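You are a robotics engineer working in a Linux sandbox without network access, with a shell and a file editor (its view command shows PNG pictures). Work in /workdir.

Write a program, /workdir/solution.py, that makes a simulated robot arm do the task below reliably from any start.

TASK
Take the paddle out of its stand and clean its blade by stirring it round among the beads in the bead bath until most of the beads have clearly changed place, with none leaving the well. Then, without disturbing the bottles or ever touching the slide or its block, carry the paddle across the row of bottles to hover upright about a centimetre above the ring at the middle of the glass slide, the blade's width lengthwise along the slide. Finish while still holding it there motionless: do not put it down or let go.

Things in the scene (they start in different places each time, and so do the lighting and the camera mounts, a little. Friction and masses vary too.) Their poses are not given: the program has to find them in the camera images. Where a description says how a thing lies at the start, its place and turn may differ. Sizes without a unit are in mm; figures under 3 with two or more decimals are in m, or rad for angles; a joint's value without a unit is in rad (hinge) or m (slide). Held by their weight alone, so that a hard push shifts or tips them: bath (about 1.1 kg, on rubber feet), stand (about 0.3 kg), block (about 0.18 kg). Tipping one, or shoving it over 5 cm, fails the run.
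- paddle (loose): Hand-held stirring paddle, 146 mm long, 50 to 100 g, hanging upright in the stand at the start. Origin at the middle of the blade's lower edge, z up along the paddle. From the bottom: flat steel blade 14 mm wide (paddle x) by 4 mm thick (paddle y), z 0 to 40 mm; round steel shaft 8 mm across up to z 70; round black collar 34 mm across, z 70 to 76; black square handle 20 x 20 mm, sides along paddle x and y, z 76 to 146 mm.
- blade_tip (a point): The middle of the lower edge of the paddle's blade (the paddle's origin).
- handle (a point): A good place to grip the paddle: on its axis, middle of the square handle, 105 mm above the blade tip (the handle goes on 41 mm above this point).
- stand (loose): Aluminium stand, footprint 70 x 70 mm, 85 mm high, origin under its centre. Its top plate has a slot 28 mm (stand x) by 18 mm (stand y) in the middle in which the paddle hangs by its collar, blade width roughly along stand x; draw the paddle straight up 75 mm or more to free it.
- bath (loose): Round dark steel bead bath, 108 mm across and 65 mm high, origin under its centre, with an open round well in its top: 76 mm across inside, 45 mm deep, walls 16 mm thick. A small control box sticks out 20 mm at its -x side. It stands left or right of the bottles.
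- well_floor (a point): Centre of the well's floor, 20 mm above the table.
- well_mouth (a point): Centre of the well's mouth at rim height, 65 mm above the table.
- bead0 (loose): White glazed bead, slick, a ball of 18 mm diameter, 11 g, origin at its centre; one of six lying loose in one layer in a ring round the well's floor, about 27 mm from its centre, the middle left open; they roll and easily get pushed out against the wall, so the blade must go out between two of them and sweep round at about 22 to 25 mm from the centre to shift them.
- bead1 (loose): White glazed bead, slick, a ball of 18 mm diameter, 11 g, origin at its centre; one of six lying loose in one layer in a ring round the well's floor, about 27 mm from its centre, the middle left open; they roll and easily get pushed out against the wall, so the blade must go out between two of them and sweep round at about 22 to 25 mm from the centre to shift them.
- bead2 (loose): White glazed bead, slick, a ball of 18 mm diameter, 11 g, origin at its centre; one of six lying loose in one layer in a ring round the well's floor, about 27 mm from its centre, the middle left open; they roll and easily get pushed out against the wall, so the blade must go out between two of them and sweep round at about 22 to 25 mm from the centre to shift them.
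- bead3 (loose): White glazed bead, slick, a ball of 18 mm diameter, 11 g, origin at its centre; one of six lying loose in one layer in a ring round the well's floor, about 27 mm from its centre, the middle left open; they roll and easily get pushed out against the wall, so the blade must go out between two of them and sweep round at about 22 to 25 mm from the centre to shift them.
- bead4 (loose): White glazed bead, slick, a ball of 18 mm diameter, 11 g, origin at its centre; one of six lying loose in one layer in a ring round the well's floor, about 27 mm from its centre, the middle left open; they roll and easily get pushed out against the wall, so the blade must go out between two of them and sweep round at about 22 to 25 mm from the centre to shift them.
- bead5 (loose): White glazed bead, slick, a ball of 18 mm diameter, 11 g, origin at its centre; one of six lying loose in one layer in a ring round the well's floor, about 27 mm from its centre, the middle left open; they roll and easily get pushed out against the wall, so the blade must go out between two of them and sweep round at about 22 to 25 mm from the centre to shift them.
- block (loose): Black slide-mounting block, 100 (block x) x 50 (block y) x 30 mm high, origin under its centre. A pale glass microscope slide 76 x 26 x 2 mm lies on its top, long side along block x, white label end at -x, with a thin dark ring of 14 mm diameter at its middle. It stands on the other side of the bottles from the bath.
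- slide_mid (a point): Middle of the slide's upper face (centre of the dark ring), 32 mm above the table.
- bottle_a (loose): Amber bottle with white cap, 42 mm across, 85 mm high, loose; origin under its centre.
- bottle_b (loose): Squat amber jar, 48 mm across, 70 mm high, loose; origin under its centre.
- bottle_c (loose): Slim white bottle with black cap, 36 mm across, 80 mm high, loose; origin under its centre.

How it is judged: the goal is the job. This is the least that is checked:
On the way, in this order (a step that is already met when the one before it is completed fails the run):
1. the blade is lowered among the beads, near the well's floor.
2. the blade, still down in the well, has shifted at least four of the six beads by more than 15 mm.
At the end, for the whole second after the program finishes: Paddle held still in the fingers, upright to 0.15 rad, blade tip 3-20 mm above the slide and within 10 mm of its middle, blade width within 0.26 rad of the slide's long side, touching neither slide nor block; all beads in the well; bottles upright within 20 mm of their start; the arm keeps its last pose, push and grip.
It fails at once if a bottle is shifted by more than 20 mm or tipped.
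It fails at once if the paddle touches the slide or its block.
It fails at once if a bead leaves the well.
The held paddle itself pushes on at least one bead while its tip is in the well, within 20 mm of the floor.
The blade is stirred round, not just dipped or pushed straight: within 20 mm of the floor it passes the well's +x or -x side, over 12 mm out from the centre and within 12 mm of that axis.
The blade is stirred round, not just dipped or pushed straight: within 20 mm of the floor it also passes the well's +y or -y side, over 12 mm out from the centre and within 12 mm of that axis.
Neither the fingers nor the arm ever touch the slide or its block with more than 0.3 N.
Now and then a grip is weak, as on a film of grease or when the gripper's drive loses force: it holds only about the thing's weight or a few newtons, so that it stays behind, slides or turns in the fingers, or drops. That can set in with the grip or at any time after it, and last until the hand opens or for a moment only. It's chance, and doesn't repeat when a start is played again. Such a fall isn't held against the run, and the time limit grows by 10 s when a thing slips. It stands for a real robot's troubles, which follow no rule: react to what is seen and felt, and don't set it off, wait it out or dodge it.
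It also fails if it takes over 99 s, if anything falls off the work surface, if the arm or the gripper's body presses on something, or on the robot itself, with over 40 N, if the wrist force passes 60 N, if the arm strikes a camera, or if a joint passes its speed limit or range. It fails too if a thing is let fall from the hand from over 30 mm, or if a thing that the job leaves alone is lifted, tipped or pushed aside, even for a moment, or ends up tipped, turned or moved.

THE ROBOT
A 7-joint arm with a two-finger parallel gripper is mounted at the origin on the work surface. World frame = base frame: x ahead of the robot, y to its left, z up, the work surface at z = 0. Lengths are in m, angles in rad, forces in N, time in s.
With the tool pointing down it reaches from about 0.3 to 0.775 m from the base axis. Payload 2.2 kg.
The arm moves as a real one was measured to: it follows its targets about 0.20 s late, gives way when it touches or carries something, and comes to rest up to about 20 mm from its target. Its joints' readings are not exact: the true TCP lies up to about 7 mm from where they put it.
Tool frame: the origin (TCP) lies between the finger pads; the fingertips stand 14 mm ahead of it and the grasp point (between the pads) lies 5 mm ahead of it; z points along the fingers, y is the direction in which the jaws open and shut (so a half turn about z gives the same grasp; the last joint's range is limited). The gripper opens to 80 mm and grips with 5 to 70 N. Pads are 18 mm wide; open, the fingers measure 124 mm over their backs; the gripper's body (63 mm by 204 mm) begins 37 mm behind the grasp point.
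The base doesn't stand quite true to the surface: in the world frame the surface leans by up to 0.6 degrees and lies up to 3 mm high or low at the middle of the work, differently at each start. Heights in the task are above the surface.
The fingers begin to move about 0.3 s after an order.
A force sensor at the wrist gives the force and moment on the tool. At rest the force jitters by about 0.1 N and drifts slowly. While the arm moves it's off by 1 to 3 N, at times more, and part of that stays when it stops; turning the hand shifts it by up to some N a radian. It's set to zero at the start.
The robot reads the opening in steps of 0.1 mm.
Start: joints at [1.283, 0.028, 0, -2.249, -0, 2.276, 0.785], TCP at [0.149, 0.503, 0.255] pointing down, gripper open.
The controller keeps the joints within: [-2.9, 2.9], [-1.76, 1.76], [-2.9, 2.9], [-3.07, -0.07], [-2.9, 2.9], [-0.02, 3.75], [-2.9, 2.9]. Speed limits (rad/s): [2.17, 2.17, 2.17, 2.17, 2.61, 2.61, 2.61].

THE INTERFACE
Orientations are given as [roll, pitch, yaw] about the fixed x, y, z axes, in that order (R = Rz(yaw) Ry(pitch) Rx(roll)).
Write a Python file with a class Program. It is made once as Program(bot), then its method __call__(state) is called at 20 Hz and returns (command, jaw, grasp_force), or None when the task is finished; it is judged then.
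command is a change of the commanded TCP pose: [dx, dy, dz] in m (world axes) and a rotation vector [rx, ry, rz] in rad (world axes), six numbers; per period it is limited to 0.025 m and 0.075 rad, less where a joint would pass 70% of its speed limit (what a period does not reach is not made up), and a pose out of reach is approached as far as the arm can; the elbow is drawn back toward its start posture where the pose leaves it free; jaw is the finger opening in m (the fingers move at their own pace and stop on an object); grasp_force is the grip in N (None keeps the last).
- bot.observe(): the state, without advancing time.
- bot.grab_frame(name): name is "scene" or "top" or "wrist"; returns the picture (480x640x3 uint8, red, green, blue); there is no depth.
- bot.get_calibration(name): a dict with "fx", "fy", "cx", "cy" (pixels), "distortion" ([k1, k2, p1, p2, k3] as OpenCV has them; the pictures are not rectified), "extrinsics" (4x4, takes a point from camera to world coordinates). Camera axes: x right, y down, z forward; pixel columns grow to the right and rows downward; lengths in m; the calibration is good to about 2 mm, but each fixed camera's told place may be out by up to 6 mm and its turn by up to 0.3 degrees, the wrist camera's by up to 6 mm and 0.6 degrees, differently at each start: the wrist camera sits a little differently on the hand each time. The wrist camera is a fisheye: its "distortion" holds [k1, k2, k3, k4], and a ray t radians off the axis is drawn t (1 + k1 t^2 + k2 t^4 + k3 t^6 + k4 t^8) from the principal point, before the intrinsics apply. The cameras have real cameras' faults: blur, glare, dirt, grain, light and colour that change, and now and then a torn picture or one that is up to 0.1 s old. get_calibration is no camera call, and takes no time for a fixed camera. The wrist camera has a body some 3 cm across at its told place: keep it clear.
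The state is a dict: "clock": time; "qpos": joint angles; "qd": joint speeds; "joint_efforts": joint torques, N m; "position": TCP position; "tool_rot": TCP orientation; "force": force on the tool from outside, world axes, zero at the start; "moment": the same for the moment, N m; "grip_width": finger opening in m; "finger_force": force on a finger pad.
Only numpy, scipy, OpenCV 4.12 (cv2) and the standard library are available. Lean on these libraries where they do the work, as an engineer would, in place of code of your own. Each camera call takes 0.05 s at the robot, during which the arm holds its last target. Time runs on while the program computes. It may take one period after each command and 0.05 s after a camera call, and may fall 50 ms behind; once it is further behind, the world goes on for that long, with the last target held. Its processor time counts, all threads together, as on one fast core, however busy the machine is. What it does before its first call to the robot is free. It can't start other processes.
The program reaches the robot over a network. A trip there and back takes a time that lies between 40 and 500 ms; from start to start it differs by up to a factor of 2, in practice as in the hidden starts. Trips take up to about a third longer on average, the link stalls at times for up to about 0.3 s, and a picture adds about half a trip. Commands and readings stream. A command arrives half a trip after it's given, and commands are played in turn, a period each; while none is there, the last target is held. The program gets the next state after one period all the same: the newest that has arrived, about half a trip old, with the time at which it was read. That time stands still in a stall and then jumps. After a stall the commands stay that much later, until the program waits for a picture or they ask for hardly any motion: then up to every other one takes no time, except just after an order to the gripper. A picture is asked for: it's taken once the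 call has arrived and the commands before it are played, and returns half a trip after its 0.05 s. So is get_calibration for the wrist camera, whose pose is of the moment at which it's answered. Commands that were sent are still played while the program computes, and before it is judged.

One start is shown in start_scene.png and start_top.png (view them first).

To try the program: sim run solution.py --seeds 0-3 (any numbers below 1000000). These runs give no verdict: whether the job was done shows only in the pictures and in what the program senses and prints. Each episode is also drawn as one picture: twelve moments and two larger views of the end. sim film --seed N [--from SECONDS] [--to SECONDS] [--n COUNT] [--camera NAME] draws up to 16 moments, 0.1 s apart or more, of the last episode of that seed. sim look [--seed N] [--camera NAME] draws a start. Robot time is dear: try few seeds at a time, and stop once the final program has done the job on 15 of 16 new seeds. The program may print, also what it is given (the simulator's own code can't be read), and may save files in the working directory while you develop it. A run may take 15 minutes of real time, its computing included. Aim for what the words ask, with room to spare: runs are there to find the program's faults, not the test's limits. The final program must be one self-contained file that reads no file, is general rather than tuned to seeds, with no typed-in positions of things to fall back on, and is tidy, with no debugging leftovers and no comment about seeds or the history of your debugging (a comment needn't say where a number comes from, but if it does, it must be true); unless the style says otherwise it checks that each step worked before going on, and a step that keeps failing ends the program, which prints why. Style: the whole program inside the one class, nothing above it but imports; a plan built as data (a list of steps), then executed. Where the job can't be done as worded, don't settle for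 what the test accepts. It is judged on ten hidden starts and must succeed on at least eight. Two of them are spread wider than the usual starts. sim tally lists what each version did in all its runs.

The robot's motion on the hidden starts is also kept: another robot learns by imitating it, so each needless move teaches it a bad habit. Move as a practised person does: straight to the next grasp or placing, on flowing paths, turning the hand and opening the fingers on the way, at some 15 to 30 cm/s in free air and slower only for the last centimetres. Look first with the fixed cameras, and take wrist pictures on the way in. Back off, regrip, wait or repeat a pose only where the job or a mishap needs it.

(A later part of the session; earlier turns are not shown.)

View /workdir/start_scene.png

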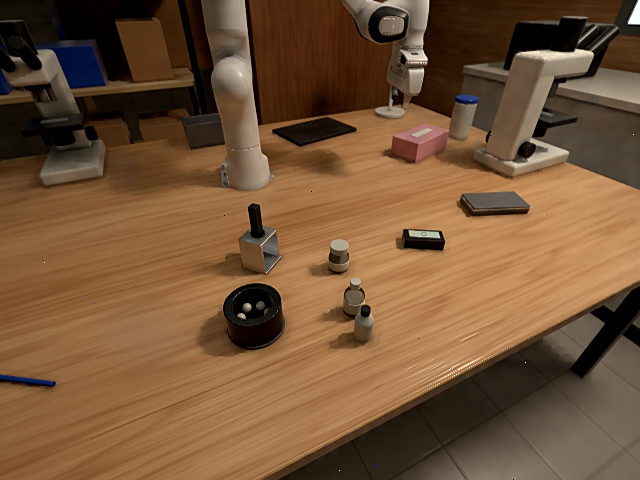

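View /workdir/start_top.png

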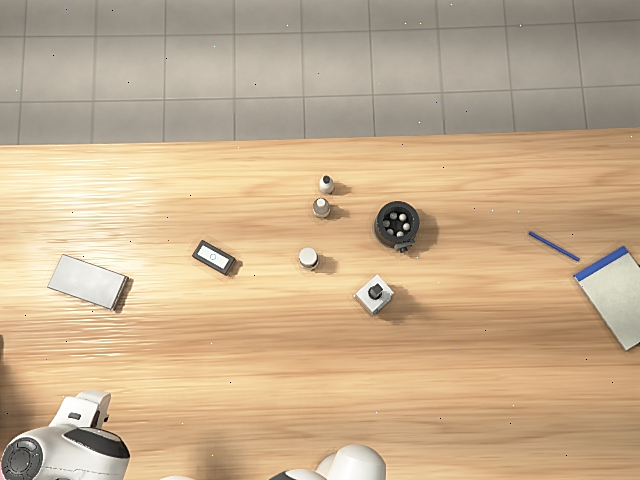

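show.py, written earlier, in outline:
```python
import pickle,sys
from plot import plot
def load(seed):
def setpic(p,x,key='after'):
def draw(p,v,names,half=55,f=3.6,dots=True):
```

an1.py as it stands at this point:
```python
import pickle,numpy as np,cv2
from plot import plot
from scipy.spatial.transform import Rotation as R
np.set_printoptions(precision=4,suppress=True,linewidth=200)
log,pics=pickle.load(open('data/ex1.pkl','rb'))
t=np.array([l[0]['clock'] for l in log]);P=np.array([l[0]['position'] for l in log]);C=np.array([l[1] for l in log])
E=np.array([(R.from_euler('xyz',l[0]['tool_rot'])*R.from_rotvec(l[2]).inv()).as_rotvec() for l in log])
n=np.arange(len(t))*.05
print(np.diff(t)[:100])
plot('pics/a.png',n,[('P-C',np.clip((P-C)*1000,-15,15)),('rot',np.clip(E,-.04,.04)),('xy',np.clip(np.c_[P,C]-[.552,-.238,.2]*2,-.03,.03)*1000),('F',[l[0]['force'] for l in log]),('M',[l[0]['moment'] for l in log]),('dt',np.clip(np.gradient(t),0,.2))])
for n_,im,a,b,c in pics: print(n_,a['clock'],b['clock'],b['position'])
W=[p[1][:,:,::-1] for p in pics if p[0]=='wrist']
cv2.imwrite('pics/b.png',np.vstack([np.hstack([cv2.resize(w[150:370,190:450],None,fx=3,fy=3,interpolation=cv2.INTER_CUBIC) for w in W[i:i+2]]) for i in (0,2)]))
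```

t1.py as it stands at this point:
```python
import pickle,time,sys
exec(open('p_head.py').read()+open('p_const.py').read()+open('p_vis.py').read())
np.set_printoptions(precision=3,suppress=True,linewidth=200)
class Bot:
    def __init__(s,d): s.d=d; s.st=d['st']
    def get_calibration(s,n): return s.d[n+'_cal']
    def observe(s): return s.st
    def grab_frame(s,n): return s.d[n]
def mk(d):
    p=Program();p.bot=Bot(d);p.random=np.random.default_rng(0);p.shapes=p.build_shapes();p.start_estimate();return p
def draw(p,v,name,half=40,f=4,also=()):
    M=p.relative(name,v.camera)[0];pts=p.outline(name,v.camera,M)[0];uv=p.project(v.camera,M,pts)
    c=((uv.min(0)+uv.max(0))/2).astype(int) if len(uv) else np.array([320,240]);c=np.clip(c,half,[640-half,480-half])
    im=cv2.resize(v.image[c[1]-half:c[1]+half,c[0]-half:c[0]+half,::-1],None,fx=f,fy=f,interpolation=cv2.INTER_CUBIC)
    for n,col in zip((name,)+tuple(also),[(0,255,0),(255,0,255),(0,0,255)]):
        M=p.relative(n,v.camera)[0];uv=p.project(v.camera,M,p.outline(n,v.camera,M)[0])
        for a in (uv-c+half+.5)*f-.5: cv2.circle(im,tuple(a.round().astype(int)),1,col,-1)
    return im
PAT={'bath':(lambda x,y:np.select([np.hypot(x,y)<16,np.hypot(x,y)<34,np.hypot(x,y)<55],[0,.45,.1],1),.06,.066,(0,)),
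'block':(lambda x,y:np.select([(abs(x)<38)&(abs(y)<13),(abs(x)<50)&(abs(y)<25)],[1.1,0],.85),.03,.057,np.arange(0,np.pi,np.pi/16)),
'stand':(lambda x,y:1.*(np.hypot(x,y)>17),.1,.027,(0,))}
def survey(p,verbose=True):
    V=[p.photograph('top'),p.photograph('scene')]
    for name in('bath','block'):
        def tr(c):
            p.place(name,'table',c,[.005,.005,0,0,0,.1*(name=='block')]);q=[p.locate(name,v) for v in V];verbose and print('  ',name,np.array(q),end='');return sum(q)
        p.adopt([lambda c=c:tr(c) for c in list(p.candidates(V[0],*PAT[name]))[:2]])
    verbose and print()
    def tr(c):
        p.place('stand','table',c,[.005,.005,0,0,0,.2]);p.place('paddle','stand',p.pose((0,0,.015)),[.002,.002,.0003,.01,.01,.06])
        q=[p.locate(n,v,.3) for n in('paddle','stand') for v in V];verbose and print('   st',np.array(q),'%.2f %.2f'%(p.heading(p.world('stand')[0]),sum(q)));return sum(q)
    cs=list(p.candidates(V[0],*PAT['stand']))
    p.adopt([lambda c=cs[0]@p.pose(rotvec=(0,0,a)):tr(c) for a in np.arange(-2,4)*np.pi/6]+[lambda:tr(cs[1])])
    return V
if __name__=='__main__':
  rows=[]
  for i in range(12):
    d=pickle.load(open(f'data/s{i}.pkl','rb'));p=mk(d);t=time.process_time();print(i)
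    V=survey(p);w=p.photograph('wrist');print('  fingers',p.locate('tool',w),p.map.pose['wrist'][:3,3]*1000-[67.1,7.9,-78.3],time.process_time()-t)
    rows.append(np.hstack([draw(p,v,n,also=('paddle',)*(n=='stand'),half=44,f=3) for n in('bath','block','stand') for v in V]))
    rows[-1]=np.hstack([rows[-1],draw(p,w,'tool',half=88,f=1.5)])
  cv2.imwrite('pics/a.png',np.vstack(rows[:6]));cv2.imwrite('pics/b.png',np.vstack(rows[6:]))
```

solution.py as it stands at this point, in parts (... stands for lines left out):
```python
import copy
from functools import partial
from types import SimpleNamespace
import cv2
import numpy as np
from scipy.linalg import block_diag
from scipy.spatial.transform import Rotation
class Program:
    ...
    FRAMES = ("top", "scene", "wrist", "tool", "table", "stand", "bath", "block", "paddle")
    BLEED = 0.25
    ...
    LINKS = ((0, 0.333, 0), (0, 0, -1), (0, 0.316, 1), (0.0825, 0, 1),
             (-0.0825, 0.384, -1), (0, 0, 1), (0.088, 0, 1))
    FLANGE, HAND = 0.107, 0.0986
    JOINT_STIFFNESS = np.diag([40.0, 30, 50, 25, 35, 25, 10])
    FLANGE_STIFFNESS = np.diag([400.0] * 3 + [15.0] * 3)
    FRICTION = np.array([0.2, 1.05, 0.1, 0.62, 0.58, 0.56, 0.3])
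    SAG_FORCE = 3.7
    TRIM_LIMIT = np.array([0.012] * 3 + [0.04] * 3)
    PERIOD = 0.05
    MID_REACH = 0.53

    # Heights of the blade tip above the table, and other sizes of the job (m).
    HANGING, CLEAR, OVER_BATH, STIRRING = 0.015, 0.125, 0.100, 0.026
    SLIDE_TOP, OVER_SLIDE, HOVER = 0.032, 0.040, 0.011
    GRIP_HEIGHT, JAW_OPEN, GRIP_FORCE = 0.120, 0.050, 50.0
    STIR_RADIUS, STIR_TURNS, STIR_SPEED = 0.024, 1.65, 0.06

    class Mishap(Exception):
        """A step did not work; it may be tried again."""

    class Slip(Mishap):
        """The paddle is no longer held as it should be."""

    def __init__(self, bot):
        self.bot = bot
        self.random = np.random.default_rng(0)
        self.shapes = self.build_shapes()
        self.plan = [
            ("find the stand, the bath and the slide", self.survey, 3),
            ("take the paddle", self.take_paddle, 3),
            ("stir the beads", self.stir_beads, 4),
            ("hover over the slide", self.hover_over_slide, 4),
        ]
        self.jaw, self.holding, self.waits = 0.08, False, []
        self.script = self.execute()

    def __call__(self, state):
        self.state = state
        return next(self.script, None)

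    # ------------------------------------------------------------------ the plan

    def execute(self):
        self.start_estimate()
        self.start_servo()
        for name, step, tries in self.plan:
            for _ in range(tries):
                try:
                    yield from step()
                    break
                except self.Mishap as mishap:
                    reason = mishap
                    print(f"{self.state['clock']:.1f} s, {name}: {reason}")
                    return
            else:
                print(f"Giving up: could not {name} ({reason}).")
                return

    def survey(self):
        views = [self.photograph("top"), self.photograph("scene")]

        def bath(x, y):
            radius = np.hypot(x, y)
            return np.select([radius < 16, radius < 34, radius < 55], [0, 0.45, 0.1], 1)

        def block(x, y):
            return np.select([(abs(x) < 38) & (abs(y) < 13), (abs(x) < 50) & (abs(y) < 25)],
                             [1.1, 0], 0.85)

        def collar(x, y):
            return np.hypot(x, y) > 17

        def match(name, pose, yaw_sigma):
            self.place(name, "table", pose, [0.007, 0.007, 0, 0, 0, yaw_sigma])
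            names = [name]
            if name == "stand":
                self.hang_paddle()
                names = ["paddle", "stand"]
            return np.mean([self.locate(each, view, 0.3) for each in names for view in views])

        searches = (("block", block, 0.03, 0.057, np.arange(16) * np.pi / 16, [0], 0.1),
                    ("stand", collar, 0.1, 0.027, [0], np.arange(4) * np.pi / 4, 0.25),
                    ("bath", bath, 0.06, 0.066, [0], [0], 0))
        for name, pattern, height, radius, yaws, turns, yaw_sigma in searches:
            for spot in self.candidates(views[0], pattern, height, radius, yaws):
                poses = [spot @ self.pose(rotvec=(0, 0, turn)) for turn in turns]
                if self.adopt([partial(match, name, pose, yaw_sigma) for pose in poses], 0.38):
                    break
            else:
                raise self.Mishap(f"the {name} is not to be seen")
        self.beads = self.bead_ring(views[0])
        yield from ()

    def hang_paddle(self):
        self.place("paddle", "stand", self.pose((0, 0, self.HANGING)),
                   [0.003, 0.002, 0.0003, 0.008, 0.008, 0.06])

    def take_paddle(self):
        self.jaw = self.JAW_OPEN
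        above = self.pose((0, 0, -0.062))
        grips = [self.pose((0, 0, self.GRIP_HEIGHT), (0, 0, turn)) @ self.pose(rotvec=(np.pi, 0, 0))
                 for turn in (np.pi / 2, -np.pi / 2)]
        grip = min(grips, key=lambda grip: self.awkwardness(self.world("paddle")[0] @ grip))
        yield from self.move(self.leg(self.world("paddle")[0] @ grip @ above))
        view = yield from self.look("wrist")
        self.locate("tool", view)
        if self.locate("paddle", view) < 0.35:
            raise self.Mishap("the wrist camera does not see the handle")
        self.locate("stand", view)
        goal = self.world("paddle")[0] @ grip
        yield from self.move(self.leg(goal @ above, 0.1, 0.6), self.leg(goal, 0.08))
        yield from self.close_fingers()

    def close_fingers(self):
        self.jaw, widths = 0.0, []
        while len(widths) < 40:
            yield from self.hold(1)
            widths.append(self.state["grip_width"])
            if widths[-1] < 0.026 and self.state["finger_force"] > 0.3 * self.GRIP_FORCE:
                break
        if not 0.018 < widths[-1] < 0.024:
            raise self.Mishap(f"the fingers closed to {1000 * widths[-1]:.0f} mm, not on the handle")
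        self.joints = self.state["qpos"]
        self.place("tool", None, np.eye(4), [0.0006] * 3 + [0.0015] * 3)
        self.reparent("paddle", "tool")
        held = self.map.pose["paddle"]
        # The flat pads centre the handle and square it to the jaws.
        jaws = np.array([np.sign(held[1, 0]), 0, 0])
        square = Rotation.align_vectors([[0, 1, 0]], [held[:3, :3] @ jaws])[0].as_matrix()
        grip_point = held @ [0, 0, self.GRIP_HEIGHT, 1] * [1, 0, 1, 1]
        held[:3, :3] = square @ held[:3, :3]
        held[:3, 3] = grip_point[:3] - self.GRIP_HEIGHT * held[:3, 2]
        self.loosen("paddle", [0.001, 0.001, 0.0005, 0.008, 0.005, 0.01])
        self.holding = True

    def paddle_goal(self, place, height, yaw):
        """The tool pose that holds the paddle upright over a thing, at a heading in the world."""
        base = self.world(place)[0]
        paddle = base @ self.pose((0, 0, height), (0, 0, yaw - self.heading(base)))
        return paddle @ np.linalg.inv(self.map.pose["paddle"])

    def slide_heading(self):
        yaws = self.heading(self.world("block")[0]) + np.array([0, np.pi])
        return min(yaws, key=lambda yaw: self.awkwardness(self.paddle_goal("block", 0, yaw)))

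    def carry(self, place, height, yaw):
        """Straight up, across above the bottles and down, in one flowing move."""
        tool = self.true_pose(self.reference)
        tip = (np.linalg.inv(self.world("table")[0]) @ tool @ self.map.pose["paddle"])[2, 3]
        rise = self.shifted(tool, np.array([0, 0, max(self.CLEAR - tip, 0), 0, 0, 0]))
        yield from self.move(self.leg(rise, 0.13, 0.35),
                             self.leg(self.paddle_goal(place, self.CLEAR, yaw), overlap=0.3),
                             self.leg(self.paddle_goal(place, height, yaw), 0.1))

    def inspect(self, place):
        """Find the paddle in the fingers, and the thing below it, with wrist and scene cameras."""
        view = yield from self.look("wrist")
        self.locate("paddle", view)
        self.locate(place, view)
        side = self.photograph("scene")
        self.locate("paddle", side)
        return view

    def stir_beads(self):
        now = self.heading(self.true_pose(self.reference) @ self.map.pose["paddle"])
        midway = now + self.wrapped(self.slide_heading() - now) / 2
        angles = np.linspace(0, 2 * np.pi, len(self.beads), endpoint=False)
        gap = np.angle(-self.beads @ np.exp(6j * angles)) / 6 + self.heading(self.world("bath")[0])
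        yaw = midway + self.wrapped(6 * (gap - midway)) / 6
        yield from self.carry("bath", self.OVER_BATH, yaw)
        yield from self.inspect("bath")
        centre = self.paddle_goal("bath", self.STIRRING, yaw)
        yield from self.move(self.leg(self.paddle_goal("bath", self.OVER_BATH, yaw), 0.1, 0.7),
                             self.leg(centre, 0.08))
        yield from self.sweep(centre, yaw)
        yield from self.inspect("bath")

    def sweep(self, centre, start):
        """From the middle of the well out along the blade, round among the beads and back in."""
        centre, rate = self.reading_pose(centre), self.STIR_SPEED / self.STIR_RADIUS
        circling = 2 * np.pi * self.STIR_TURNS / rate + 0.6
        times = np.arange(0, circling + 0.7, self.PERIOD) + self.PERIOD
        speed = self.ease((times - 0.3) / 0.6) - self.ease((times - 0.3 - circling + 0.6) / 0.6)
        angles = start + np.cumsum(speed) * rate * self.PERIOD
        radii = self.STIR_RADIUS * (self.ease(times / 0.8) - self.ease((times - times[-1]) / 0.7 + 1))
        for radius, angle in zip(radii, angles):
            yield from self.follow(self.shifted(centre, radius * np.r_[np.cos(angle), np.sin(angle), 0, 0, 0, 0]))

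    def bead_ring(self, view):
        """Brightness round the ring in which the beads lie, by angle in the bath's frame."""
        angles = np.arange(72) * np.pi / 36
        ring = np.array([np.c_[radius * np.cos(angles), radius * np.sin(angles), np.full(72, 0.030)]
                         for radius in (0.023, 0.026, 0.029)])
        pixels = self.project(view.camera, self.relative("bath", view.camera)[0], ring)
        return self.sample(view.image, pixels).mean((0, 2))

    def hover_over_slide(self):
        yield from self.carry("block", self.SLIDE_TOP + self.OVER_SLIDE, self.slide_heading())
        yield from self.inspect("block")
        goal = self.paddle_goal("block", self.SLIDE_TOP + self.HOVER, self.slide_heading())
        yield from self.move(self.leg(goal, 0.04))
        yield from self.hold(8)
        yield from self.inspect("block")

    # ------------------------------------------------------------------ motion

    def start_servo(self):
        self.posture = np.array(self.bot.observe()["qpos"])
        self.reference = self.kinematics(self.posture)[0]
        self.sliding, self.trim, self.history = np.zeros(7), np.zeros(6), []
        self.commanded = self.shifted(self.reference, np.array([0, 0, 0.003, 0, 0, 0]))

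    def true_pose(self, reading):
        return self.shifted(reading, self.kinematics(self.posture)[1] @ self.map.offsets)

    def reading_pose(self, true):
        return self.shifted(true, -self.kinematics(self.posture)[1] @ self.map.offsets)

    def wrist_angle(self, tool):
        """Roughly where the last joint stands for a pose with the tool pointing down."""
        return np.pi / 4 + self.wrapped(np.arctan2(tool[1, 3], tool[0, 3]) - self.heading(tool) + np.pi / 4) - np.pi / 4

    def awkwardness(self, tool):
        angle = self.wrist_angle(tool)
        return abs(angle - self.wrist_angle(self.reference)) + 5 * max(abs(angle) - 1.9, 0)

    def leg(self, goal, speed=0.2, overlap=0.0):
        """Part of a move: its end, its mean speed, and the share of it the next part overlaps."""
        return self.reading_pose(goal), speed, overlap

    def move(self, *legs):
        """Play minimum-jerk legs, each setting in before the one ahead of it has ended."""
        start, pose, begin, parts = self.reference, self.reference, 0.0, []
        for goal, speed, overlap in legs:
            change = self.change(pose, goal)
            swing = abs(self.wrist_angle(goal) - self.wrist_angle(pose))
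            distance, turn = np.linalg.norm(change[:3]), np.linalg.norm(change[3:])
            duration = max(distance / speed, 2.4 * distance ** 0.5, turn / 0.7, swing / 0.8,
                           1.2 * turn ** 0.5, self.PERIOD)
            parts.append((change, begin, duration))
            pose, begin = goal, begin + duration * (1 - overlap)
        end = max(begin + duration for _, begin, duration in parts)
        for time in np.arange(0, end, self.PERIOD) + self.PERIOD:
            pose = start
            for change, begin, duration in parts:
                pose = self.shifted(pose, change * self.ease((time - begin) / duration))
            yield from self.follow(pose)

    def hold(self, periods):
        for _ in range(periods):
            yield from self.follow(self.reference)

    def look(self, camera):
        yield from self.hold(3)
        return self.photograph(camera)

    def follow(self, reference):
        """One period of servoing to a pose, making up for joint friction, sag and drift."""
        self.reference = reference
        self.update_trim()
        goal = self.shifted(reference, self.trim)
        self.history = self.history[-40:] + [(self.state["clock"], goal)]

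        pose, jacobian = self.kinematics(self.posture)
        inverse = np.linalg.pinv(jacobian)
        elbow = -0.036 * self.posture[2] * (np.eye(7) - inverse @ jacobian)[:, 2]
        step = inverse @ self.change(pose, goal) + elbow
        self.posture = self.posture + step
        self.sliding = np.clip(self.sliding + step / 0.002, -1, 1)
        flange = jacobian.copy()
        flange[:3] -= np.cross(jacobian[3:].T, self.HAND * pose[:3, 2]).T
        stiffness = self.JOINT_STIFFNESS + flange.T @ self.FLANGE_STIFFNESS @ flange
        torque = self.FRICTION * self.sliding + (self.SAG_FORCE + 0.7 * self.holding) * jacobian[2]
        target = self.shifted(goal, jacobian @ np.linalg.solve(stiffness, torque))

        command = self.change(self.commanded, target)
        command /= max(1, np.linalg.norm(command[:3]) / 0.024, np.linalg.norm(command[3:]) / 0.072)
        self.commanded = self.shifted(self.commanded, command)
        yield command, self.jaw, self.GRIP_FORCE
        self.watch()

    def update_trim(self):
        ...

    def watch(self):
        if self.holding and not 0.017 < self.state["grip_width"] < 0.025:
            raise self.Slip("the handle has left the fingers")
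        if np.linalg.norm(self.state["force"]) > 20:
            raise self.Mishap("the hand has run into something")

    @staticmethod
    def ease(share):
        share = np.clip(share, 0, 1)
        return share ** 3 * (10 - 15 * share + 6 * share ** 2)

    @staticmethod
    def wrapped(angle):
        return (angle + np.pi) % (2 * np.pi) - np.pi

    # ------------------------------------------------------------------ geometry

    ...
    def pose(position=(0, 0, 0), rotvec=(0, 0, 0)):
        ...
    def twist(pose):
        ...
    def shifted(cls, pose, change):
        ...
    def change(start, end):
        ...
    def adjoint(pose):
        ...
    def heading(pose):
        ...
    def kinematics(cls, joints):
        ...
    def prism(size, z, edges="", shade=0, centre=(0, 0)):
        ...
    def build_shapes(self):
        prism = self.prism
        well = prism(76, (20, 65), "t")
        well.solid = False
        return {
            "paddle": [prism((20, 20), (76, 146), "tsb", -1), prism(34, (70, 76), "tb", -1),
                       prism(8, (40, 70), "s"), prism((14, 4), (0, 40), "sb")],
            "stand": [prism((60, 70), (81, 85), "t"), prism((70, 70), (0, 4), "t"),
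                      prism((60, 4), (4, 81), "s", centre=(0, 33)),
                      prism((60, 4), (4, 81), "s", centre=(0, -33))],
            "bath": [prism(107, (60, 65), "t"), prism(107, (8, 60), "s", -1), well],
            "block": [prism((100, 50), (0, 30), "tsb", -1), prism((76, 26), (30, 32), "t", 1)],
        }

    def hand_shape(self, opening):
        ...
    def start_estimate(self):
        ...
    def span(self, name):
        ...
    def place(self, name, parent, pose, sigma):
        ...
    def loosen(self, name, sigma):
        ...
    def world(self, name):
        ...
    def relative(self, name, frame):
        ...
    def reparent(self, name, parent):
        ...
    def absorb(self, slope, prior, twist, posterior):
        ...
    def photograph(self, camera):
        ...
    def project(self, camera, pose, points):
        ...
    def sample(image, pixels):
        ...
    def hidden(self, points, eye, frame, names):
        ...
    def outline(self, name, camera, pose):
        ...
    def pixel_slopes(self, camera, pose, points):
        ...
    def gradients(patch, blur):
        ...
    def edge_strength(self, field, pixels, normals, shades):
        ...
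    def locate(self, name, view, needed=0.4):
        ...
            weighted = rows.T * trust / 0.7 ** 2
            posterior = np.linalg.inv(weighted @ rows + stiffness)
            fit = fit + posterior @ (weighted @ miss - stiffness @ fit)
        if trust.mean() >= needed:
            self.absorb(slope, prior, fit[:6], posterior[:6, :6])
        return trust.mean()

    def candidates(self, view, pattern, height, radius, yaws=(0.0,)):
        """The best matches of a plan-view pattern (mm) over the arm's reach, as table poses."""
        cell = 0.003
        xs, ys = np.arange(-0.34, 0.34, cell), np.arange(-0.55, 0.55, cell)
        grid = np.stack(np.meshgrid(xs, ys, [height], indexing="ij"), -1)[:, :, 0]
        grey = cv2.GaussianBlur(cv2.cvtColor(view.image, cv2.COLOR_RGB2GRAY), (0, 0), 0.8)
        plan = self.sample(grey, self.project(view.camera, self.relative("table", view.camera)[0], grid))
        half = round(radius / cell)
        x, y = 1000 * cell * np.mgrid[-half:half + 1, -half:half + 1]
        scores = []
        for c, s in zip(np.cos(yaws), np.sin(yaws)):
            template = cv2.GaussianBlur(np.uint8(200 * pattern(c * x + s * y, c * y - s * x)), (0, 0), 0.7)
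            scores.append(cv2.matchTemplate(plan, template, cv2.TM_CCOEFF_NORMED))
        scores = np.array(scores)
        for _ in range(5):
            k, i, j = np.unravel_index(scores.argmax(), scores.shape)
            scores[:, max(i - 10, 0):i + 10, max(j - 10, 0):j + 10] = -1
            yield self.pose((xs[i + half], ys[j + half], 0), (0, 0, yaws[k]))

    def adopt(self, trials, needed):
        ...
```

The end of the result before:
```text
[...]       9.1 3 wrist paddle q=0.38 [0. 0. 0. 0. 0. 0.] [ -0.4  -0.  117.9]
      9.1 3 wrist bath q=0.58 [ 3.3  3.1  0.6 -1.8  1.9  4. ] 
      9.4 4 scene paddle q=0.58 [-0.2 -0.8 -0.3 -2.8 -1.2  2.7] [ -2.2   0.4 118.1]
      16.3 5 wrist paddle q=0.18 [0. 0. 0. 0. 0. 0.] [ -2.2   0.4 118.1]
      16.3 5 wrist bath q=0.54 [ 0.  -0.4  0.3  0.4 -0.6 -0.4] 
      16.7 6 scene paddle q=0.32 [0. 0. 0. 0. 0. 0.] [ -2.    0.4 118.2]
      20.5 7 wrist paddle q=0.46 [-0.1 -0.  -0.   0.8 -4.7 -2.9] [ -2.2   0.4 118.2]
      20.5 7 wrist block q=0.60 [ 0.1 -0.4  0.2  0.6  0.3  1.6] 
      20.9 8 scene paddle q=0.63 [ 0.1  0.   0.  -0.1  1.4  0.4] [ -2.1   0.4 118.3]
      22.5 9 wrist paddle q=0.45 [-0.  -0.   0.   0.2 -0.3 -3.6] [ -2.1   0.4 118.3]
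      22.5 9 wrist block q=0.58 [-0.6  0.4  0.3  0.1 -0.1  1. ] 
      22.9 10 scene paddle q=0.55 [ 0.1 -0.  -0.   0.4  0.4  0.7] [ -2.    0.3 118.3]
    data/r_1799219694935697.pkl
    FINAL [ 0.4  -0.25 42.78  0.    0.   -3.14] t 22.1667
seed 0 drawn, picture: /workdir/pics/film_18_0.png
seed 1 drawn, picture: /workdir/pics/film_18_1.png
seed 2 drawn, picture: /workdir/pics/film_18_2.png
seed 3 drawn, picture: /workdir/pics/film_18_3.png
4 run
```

```bash
cd /workdir; cat > multi.py <<'E'
from show import *
ks=eval(sys.argv[2]);ims=[]
for s in sys.argv[1].split(','):
    L,p=load(s)
    for k in ks:
        x=L['pics'][k if -len(L['pics'])<=k<len(L['pics']) else -1];v=setpic(p,x);im=draw(p,v,['paddle','bath','block','stand'],*((55,3) if x['cam']=='wrist' else (44,3.75)),dots=len(sys.argv)<4)
        sp=np.linalg.norm(p.kinematics(p.joints)[1][:3]@x['st']['qd'])
        cv2.putText(im,'s%s %d %.1f v=%.0f'%(s,k,x['st']['clock'],sp*1000),(5,15),0,.5,(255,255,255));ims.append(im)
cv2.imwrite('pics/a.png',grid(ims,len(ks)))
E
python3 multi.py 0,1,2,3 "[2,3,5,9,10]"
cat > circ.py <<'E'
from show import *
ims=[]
for s in sys.argv[1].split(','):
    L,p=load(s);x=L['pics'][5];setpic(p,x);B=p.world('bath')[0];held=p.map.pose['paddle'];im=np.full((400,400,3),255,np.uint8)
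    for r in(38,29,24):cv2.circle(im,(200,200),r*5,(200,200,200))
    P=[];
    for l in L['log'][L['pics'][4]['n']:x['n']]:
        p.joints=l[0]['qpos'];p.posture=p.joints;M=np.linalg.inv(B)@p.world('tool')[0]@held;Rf=np.linalg.inv(B)@p.true_pose(l[1])@held
        if M[2,3]<.04:
            c=M[:2,3]*5000*[1,-1]+200;d=M[:2,0]*35*[1,-1];P.append(np.r_[M[2,3]*1000-20,np.linalg.norm(l[0]['force'][:2])]);cv2.circle(im,tuple(c.astype(int)),2,(0,0,min(255,int(P[-1][1]*80))),-1)
            cv2.circle(im,tuple((Rf[:2,3]*5000*[1,-1]+200).astype(int)),1,(0,200,0),-1)
    cv2.line(im,tuple((200-d).astype(int)),tuple((200+d).astype(int)),(255,0,0),2);P=np.array(P)[8:]
    cv2.putText(im,'s%s z %.1f..%.1f F %.1f'%(s,P[:,0].min(),P[:,0].max(),P[:,1].max()),(5,15),0,.5,0);ims.append(im)
cv2.imwrite('pics/b.png',grid(ims,4))
E
python3 circ.py 0,1,3,4
```

View /workdir/pics/a.png

View /workdir/pics/b.png

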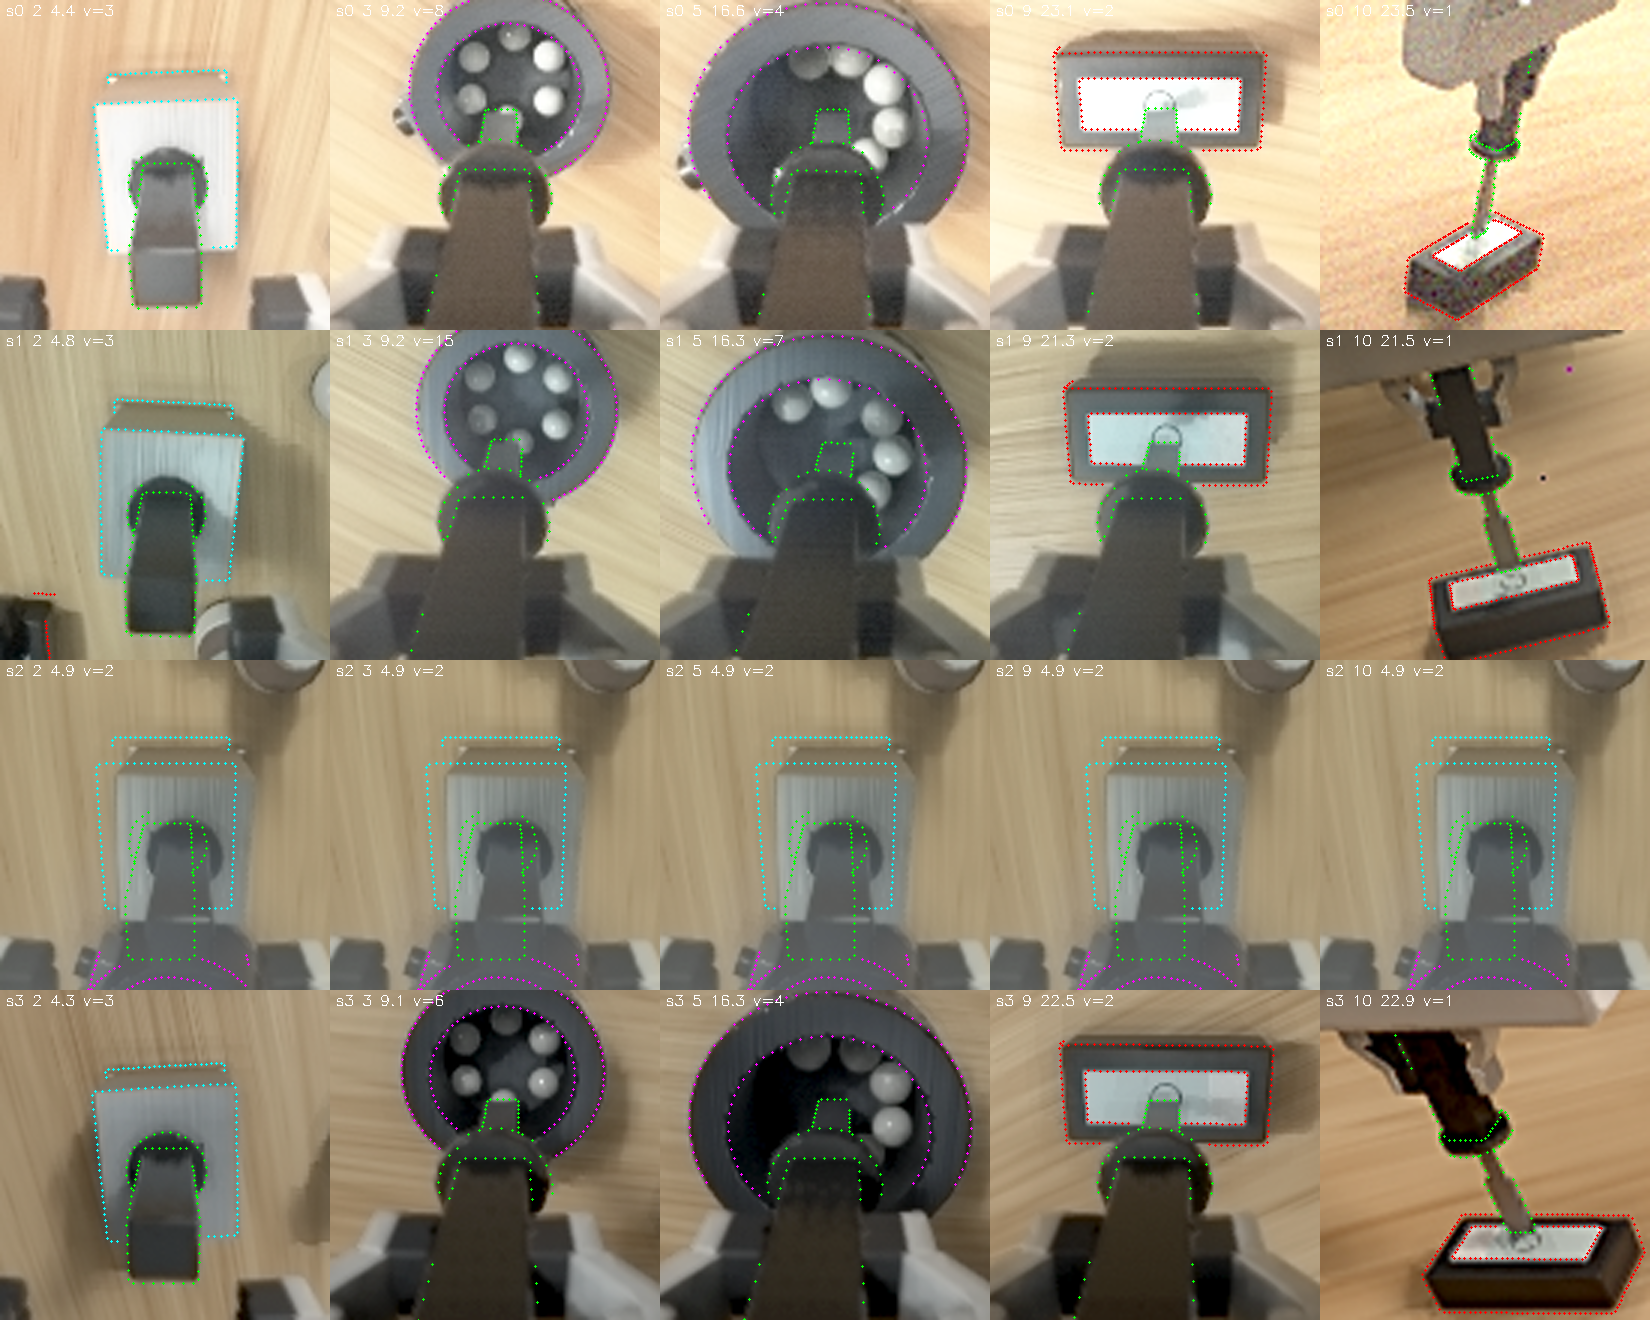

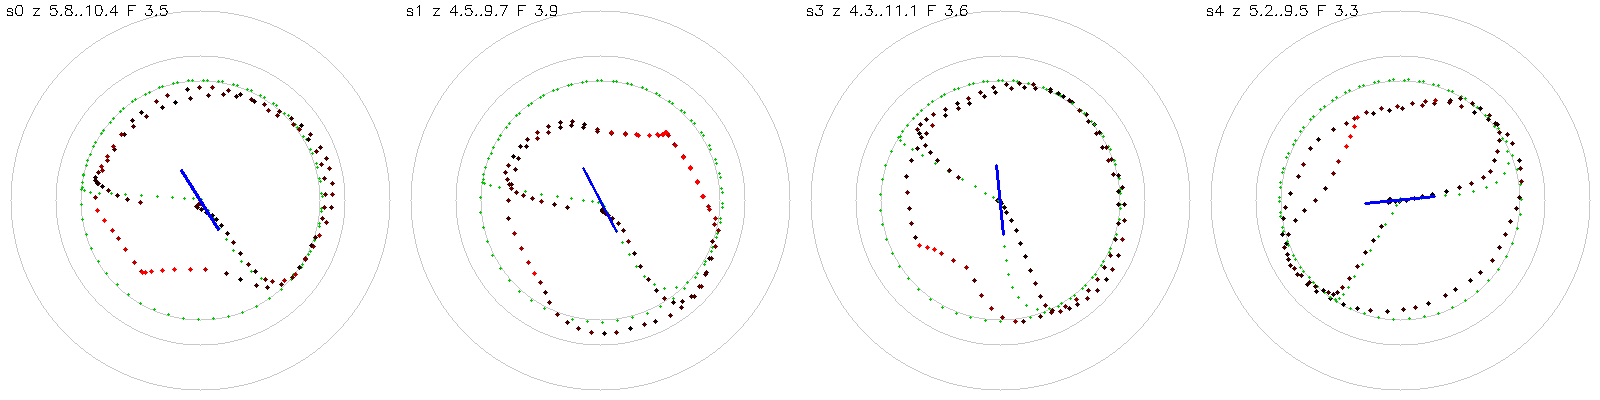

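```bash
cd /workdir; python3 - <<'E'
s=open('p_plan.py').read()
def sub(a,b,new):
    global s
    i=s.index(a);j=s.index(b,i);s=s[:i]+new+s[j:]
sub('    def execute','    def survey','''    def execute(self):
        self.start_estimate()
        self.start_servo()
        for name, actions, tries in self.plan:
            for _ in range(tries):
                try:
                    for action in actions:
                        yield from action()
                    break
                except self.Mishap as mishap:
                    reason = mishap
                    print(f"{self.state['clock']:.1f} s, {name}: {reason}")
                    yield from self.brake()
            else:
                print(f"Giving up: could not {name}, as {reason}.")
                return

''')
s=s.replace("        self.beads = self.bead_ring(views[0])\n","")
sub('    def take_paddle','    def close_fingers','''    def secure_paddle(self):
        """End with a sound grip on the paddle, whatever has become of it."""
        if self.paddle == "fallen":
            yield from self.pick_up_fallen()
        if self.paddle == "slipped":
            yield from self.put_back()
        if self.paddle == "hanging":
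            yield from self.take_from_stand()

    def pick_up_fallen(self):
        self.jaw = .08
        yield from self.move(self.leg(self.shifted(self.reference, np.array([0, 0, .1, 0, 0, 0]))))
        for c in ("wrist", "scene", "top"):
            self.photograph(c)
        raise SystemError("fallen")

    def take_from_stand(self):
        self.jaw = self.JAW_OPEN
        above = self.pose((0, 0, -0.062))
        grips = [self.pose((0, 0, self.GRIP_HEIGHT), (0, 0, turn)) @ self.pose(rotvec=(np.pi, 0, 0))
                 for turn in (np.pi / 2, -np.pi / 2)]
        grip = min(grips, key=lambda grip: self.awkwardness(self.world("paddle")[0] @ grip))
        if self.state["grip_width"] < 0.03:
            yield from self.hold(14)
        yield from self.move(self.leg(self.world("paddle")[0] @ grip @ above))
        view = yield from self.look("wrist")
        self.locate("tool", view)
        stand_seen = self.locate("stand", view, 0.35) >= 0.35
        if self.locate("paddle", view, 0.25) < 0.25:
            if stand_seen and self.locate("paddle", self.photograph("scene")) < 0.3:
                self.paddle = "fallen"
            raise self.Mishap("the handle is not to be seen in the stand")
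        goal = self.world("paddle")[0] @ grip
        yield from self.move(self.leg(goal @ above, 0.1, 0.6), self.leg(goal, 0.08))
        yield from self.close_fingers()
        self.paddle = "held"

    def put_back(self):
        """Hang the paddle in the stand again, to take it anew."""
        yaw = self.easiest_heading("stand")
        yield from self.carry("stand", self.CLEAR, yaw)
        yield from self.inspect("stand")
        yield from self.move(self.leg(self.paddle_goal("stand", self.CLEAR - 0.02, yaw), 0.1),
                             self.leg(self.paddle_goal("stand", self.HANGING, yaw), 0.06))
        yield from self.hold(4)
        self.hang_paddle()

''')
s=s.replace('''[0.003, 0.002, 0.0003, 0.008, 0.008, 0.06])
''','''[0.003, 0.002, 0.0003, 0.008, 0.008, 0.06])
        self.paddle = "hanging"
''')
sub('        self.jaw, widths','        self.joints = self.state','''        self.jaw = 0.0
        for _ in range(40):
            yield from self.hold(1)
            width, force = self.state["grip_width"], self.state["finger_force"]
            if width < 0.024 and force > self.GRIP_FORCE / 2:
                break
        if not 0.018 < width < 0.024 or force < self.GRIP_FORCE / 2:
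            raise self.Mishap(f"the fingers closed to {1000 * width:.0f} mm with {force:.0f} N")
''')
s=s.replace("        self.holding = True\n","")
sub('    def slide_heading','    def carry','''    def easiest_heading(self, place):
        """The handier of the two headings that put the blade's width along a thing's x axis."""
        yaws = self.heading(self.world(place)[0]) + np.array([0, np.pi])
        return min(yaws, key=lambda yaw: self.awkwardness(self.paddle_goal(place, 0.05, yaw)))

''')
sub('    def inspect','    # ------------------------------------------------------------------ motion','''    def inspect(self, place):
        """Find the thing below the paddle, and check how the paddle sits in the fingers."""
        wrist = yield from self.look("wrist")
        seen = self.locate(place, wrist, 0.3) >= 0.3
        pictured = self.joints
        scene = self.photograph("scene")
        self.locate(place, scene)
        held = self.map.pose["paddle"]

        def match(turn=None):
            if turn is not None:
                self.let_slip(turn)
            score = 0.6 * self.locate("paddle", scene, 0.3) + 0.4 * self.locate("paddle", wrist, 0.25)
            return score - 0.05 * (turn is not None)

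        if not self.adopt([match] + [partial(match, turn) for turn in (0, -0.35, 0.35)], 0.25):
            raise self.Mishap("the paddle is not to be seen in the fingers")
        if np.linalg.norm(self.change(held, self.map.pose["paddle"])[:3]) > 0.005:
            self.paddle = "slipped"
        if not seen:
            raise self.Mishap(f"the {place} is not to be seen below the paddle")
        return wrist

    def let_slip(self, turn):
        """Suppose that the paddle has slid down and turned between the pads."""
        held = self.pose(rotvec=(0, turn, 0)) @ self.map.pose["paddle"] @ self.pose((0, 0, -0.008))
        self.map.pose["paddle"] = held
        pivot = self.adjoint(np.linalg.inv(held))[:, 4]
        self.loosen("paddle", [0.002, 0.002, 0.012, 0, 0, 0])
        self.map.cov[self.span("paddle"), self.span("paddle")] += 0.12 ** 2 * np.outer(pivot, pivot)

    def require_sound_grip(self):
        if self.paddle != "held":
            raise self.Mishap("the paddle has slipped in the fingers")

    def stir_beads(self):
        now = self.heading(self.true_pose(self.reference) @ self.map.pose["paddle"])
        to_turn = self.wrapped(self.easiest_heading("block") - now)
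        yaw = now + 0.4 * to_turn
        yield from self.carry("bath", self.OVER_BATH, yaw)
        view = yield from self.inspect("bath")
        self.require_sound_grip()

        # The blade goes out edge first along the jaws' axis, which is turned to a gap.
        beads, _ = self.find_beads(view)
        out = self.heading(self.paddle_goal("bath", 0, yaw)) - np.pi / 2
        turns = np.sign(to_turn) * np.linspace(-0.4, 0.7, 23)
        room = np.abs(self.wrapped(out + turns[:, None] - beads)).min(1, initial=0.5)
        turn = turns[np.argmax(room - 0.05 * np.abs(turns))]
        centre = self.paddle_goal("bath", self.STIRRING, yaw + turn)
        yield from self.move(self.leg(self.paddle_goal("bath", self.OVER_BATH, yaw + turn), 0.1, 0.8),
                             self.leg(centre, 0.08))
        yield from self.sweep(centre, out + turn)

        view = yield from self.look("wrist")
        self.locate("bath", view, 0.3)
        taken = np.sort(np.concatenate(self.find_beads(view)))
        if len(taken) and np.diff(taken, append=taken[0] + 2 * np.pi).max() < self.SWEPT_GAP:
            raise self.Mishap("the beads have not been driven from their places")

    def sweep(self, centre, start):
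        """From the middle of the well out along the blade, round among the beads and back in.

        The path is widest where the blade runs edge first, or it would wedge inside the beads.
        """
        centre, rate = self.reading_pose(centre), 2 * np.pi / self.STIR_PERIOD
        circling = self.STIR_TURNS * self.STIR_PERIOD
        times = np.arange(0, circling + 1.3, self.PERIOD) + self.PERIOD
        pace = self.ease((times - 0.35) / 0.6) - self.ease((times - 0.35 - circling) / 0.6)
        angles = np.cumsum(pace) * rate * self.PERIOD
        outward = self.ease(times / 0.8) * self.ease((times[-1] - times) / 0.7)
        along, across = self.STIR_RADII
        path = outward * (along * np.cos(angles) + 1j * across * np.sin(angles)) * np.exp(1j * start)
        for point in path:
            yield from self.follow(self.shifted(centre, np.array([point.real, point.imag, 0, 0, 0, 0])))

    def hover_over_slide(self):
        yaw = self.easiest_heading("block")
        yield from self.carry("block", self.SLIDE_TOP + self.OVER_SLIDE, yaw)
        yield from self.inspect("block")
        self.require_sound_grip()
        for _ in range(4):
            goal = self.paddle_goal("block", self.SLIDE_TOP + self.HOVER, self.easiest_heading("block"))
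            yield from self.move(self.leg(goal, 0.045))
            yield from self.hold(6)
            yield from self.inspect("block")
            self.require_sound_grip()
            goal = self.paddle_goal("block", self.SLIDE_TOP + self.HOVER, self.easiest_heading("block"))
            held = self.map.pose["paddle"]
            miss = self.change(goal @ held, self.world("paddle")[0])
            if (np.abs(miss) < [0.0035, 0.0035, 0.003, 0.06, 0.06, 0.08]).all():
                return
        raise self.Mishap("the blade does not settle over the ring")

''')
s=s.replace("0.7 * self.holding",'0.7 * self.holding()')
sub('    def watch','    @staticmethod','''    def holding(self):
        return self.paddle in ("held", "slipped")

    def watch(self):
        if self.holding() and self.state["grip_width"] < 0.016:
            self.joints = self.state["qpos"]
            self.reparent("paddle", "table")
            if np.linalg.norm(self.relative("paddle", "stand")[0][:2, 3]) < 0.03:
                self.hang_paddle()
            else:
                self.paddle = "fallen"
            raise self.Mishap("the handle has left the fingers")
        if self.holding() and self.state["finger_force"] < self.GRIP_FORCE / 2:
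            self.paddle = "slipped"
        if np.linalg.norm(self.state["force"]) > 20:
            raise self.Mishap("the hand has run into something")

''')
s=s.replace('''    def look(self''','''    def brake(self):
        """Bring a broken-off move to a smooth stop."""
        stride = self.stride
        for share in (0.75, 0.5, 0.25, 0):
            yield self.servo(self.shifted(self.reference, share * stride))

    def look(self''')
s=s.replace('''    def follow(self, reference):
''','''    def follow(self, reference):
        yield self.servo(reference)
        self.watch()

    def servo(self, reference):
''').replace('''        yield command, self.jaw, self.GRIP_FORCE
        self.watch()
''','''        return command, self.jaw, self.GRIP_FORCE
''').replace('''        self.reference = reference
''','''        self.stride, self.reference = self.change(self.reference, reference), reference
''').replace("        self.commanded = self.shifted(self.reference, np","        self.stride = np.zeros(6)\n        self.commanded = self.shifted(self.reference, np")
open('p_plan.py','w').write(s)

s=open('p_const.py').read()
sub('        self.plan = [','        self.script','''        self.plan = [
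            ("find the stand, the bath and the slide", [self.survey], 3),
            ("take the paddle", [self.secure_paddle], 3),
            ("stir the beads", [self.secure_paddle, self.stir_beads], 5),
            ("hover over the slide", [self.secure_paddle, self.hover_over_slide], 5),
        ]
        self.paddle = "hanging"  # or "held", "slipped" (held, but not soundly), "fallen"
        self.jaw, self.waits = 0.08, []
''')
sub('    class Slip','    def __init__','')
s=s.replace("STIR_RADIUS, STIR_TURNS, STIR_SPEED = 0.024, 1.65, 0.06","STIR_RADII, STIR_TURNS, STIR_PERIOD = (0.0255, 0.029), 1.65, 2.6\n    SWEPT_GAP = 1.5").replace("0.100, 0.026","0.100, 0.025").replace("0.032, 0.040","0.032, 0.048")
open('p_const.py','w').write(s)

s=open('p_vis.py').read()
s=s.replace('prism((20, 20), (76, 146), "tsb", -1)','prism((20, 20), (76, 146), "ts", -1)')
s=s.replace('''    def candidates(''','''    def find_beads(self, view):
        """World headings of the beads round the well, and of the places the paddle hides."""
        pose = self.relative("bath", view.camera)[0]
        eye = np.linalg.inv(pose)[:3, 3]
        angles = np.arange(72) * np.pi / 36
        centres = np.array([np.c_[radius * np.cos(angles), radius * np.sin(angles), np.full(72, 0.029)]
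                            for radius in (0.029, 0.0275, 0.026, 0.0245)])
        pixels = self.project(view.camera, pose, centres)
        size = 0.009 * self.lenses[view.camera]["fx"] / np.linalg.norm(eye - [0, 0, 0.029])
        low, high = (pixels.min((0, 1)) - 2 * size).astype(int), (pixels.max((0, 1)) + 2 * size).astype(int)
        field = self.gradients(view.image[low[1]:high[1], low[0]:high[0]].astype(np.float32), 0.8)
        normals = np.c_[np.cos(angles[::4]), np.sin(angles[::4])]
        rims = (pixels - low).reshape(-1, 1, 2) + size * normals
        strength = self.edge_strength(field, rims, normals, np.ones(len(normals)))[0]
        score = (strength / (strength + 0.5)).mean(1).reshape(-1, 72).max(0)
        covered = self.hidden(centres[0], eye, "bath", ("paddle", "tool"))
        score[covered], beads = 0, []
        while score.max() > 0.4 and len(beads) < 6:
            beads.append(angles[score.argmax()])
            score[np.abs(self.wrapped(angles - beads[-1])) < 0.5] = 0
        turn = self.heading(self.world("bath")[0])
        return np.array(beads) + turn, angles[covered] + turn

    def candidates(''')
open('p_vis.py','w').write(s)
E
sed -i 's/s.holding,/s.paddle,/' p_dev.py; cat p_head.py p_const.py p_plan.py p_vis.py > solution.py
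cat > t3.py <<'E'
from show import *
import time
def run(g):
    try:
        while 1: next(g)
    except StopIteration as e: return e.value
for s in sys.argv[1].split(','):
    L,p=load(s);P=L['pics']
    for k in (3,5):
        v=setpic(p,P[k]);b,h=p.find_beads(v);o=p.heading(p.world('tool')[0])-np.pi/2
        t=np.sort(np.r_[b,h]);print(s,k,'beads',np.sort(np.degrees(b-o)%360).round(),'hid',len(h),'gap',np.diff(t,append=t[0]+2*np.pi).max().round(2))
    for k,place in eval(sys.argv[2]):
      out=[]
      for dz,dp in((0,0),(4,0),(8,0),(25,0),(0,.08),(0,-.2),(15,.4),(10,-.5)):
        setpic(p,P[k+1]);true=p.map.pose['paddle'].copy();setpic(p,P[k],'map');p.paddle='held'
        p.map.pose['paddle']=p.pose(rotvec=(0,dp,0))@p.map.pose['paddle']@p.pose((0,0,dz/1000))
        def ph(c,it=iter(P[k:k+2])):
            x=next(it);p.joints=x['st']['qpos'];return SimpleNamespace(camera=x['cam'],image=x['im'])
        p.photograph=ph;p.hold=lambda n:iter(())
        t=time.process_time()
        try: run(p.inspect(place));out.append('%s %.1f'%(p.paddle[0],1000*np.linalg.norm(p.map.pose['paddle'][:3,3]-true[:3,3])))
        except p.Mishap as e: out.append('X')
      print('   ',k,out,'%.2f'%(time.process_time()-t))
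E
export OMP_NUM_THREADS=1 OPENBLAS_NUM_THREADS=1; python3 t3.py 0,1,3,4 "[(3,'bath'),(7,'block'),(9,'block')]"
```

```text
0 3 beads [ 27.  82. 152. 212. 327.] hid 11 gap 1.22
0 5 beads [ 28.  73. 318. 348.] hid 19 gap 2.62
    3 ['h 0.6', 'h 2.6', 'h 5.2', 's 2.1', 's 1.1', 's 1.2', 's 1.5', 's 1.1'] 0.35
    7 ['h 0.1', 'h 1.4', 's 1.3', 's 1.2', 's 1.4', 's 1.5', 's 1.2', 's 1.3'] 0.32
    9 ['h 0.1', 'h 0.5', 's 0.5', 's 0.5', 's 0.6', 's 0.6', 's 0.4', 's 0.5'] 0.33
1 3 beads [ 27.  92. 147. 212. 322.] hid 10 gap 1.13
1 5 beads [ 32.  92. 137. 317. 347.] hid 20 gap 1.4
    3 ['h 0.5', 'h 3.0', 'h 5.9', 's 1.9', 's 1.3', 's 1.3', 's 1.8', 's 1.8'] 0.31
    7 ['h 0.1', 'h 1.0', 's 1.0', 's 1.9', 's 1.1', 's 1.4', 's 0.8', 's 1.1'] 0.26
    9 ['h 0.1', 'h 3.2', 's 0.3', 's 1.3', 's 0.4', 's 0.6', 's 0.3', 's 0.4'] 0.24
3 3 beads [ 29.  89. 149. 209. 329.] hid 10 gap 1.05
3 5 beads [ 25.  65. 110. 340.] hid 21 gap 1.83
    3 ['h 0.4', 'h 2.7', 'h 5.7', 's 2.6', 's 0.9', 's 0.8', 's 2.6', 's 1.0'] 0.25
    7 ['h 0.1', 'h 2.7', 's 0.3', 's 0.2', 's 0.5', 's 0.5', 's 0.1', 's 0.3'] 0.22
    9 ['h 0.1', 'h 3.3', 's 0.5', 's 1.2', 's 0.3', 's 0.3', 's 0.7', 's 0.5'] 0.25
4 3 beads [ 30.  90. 150. 215. 330.] hid 11 gap 1.13
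4 5 beads [ 35.  75. 115. 320. 355.] hid 22 gap 1.66
    3 ['h 0.7', 'h 2.6', 'h 6.6', 's 1.6', 's 1.1', 's 1.7', 's 1.4', 's 1.9'] 0.29
    7 ['h 0.3', 'h 2.2', 'h 4.7', 's 0.6', 'h 7.8', 's 0.6', 's 1.9', 's 2.7'] 0.29
    9 ['h 0.2', 'h 2.7', 's 1.1', 's 0.7', 's 0.5', 's 0.3', 's 0.3', 's 0.4'] 0.21
```

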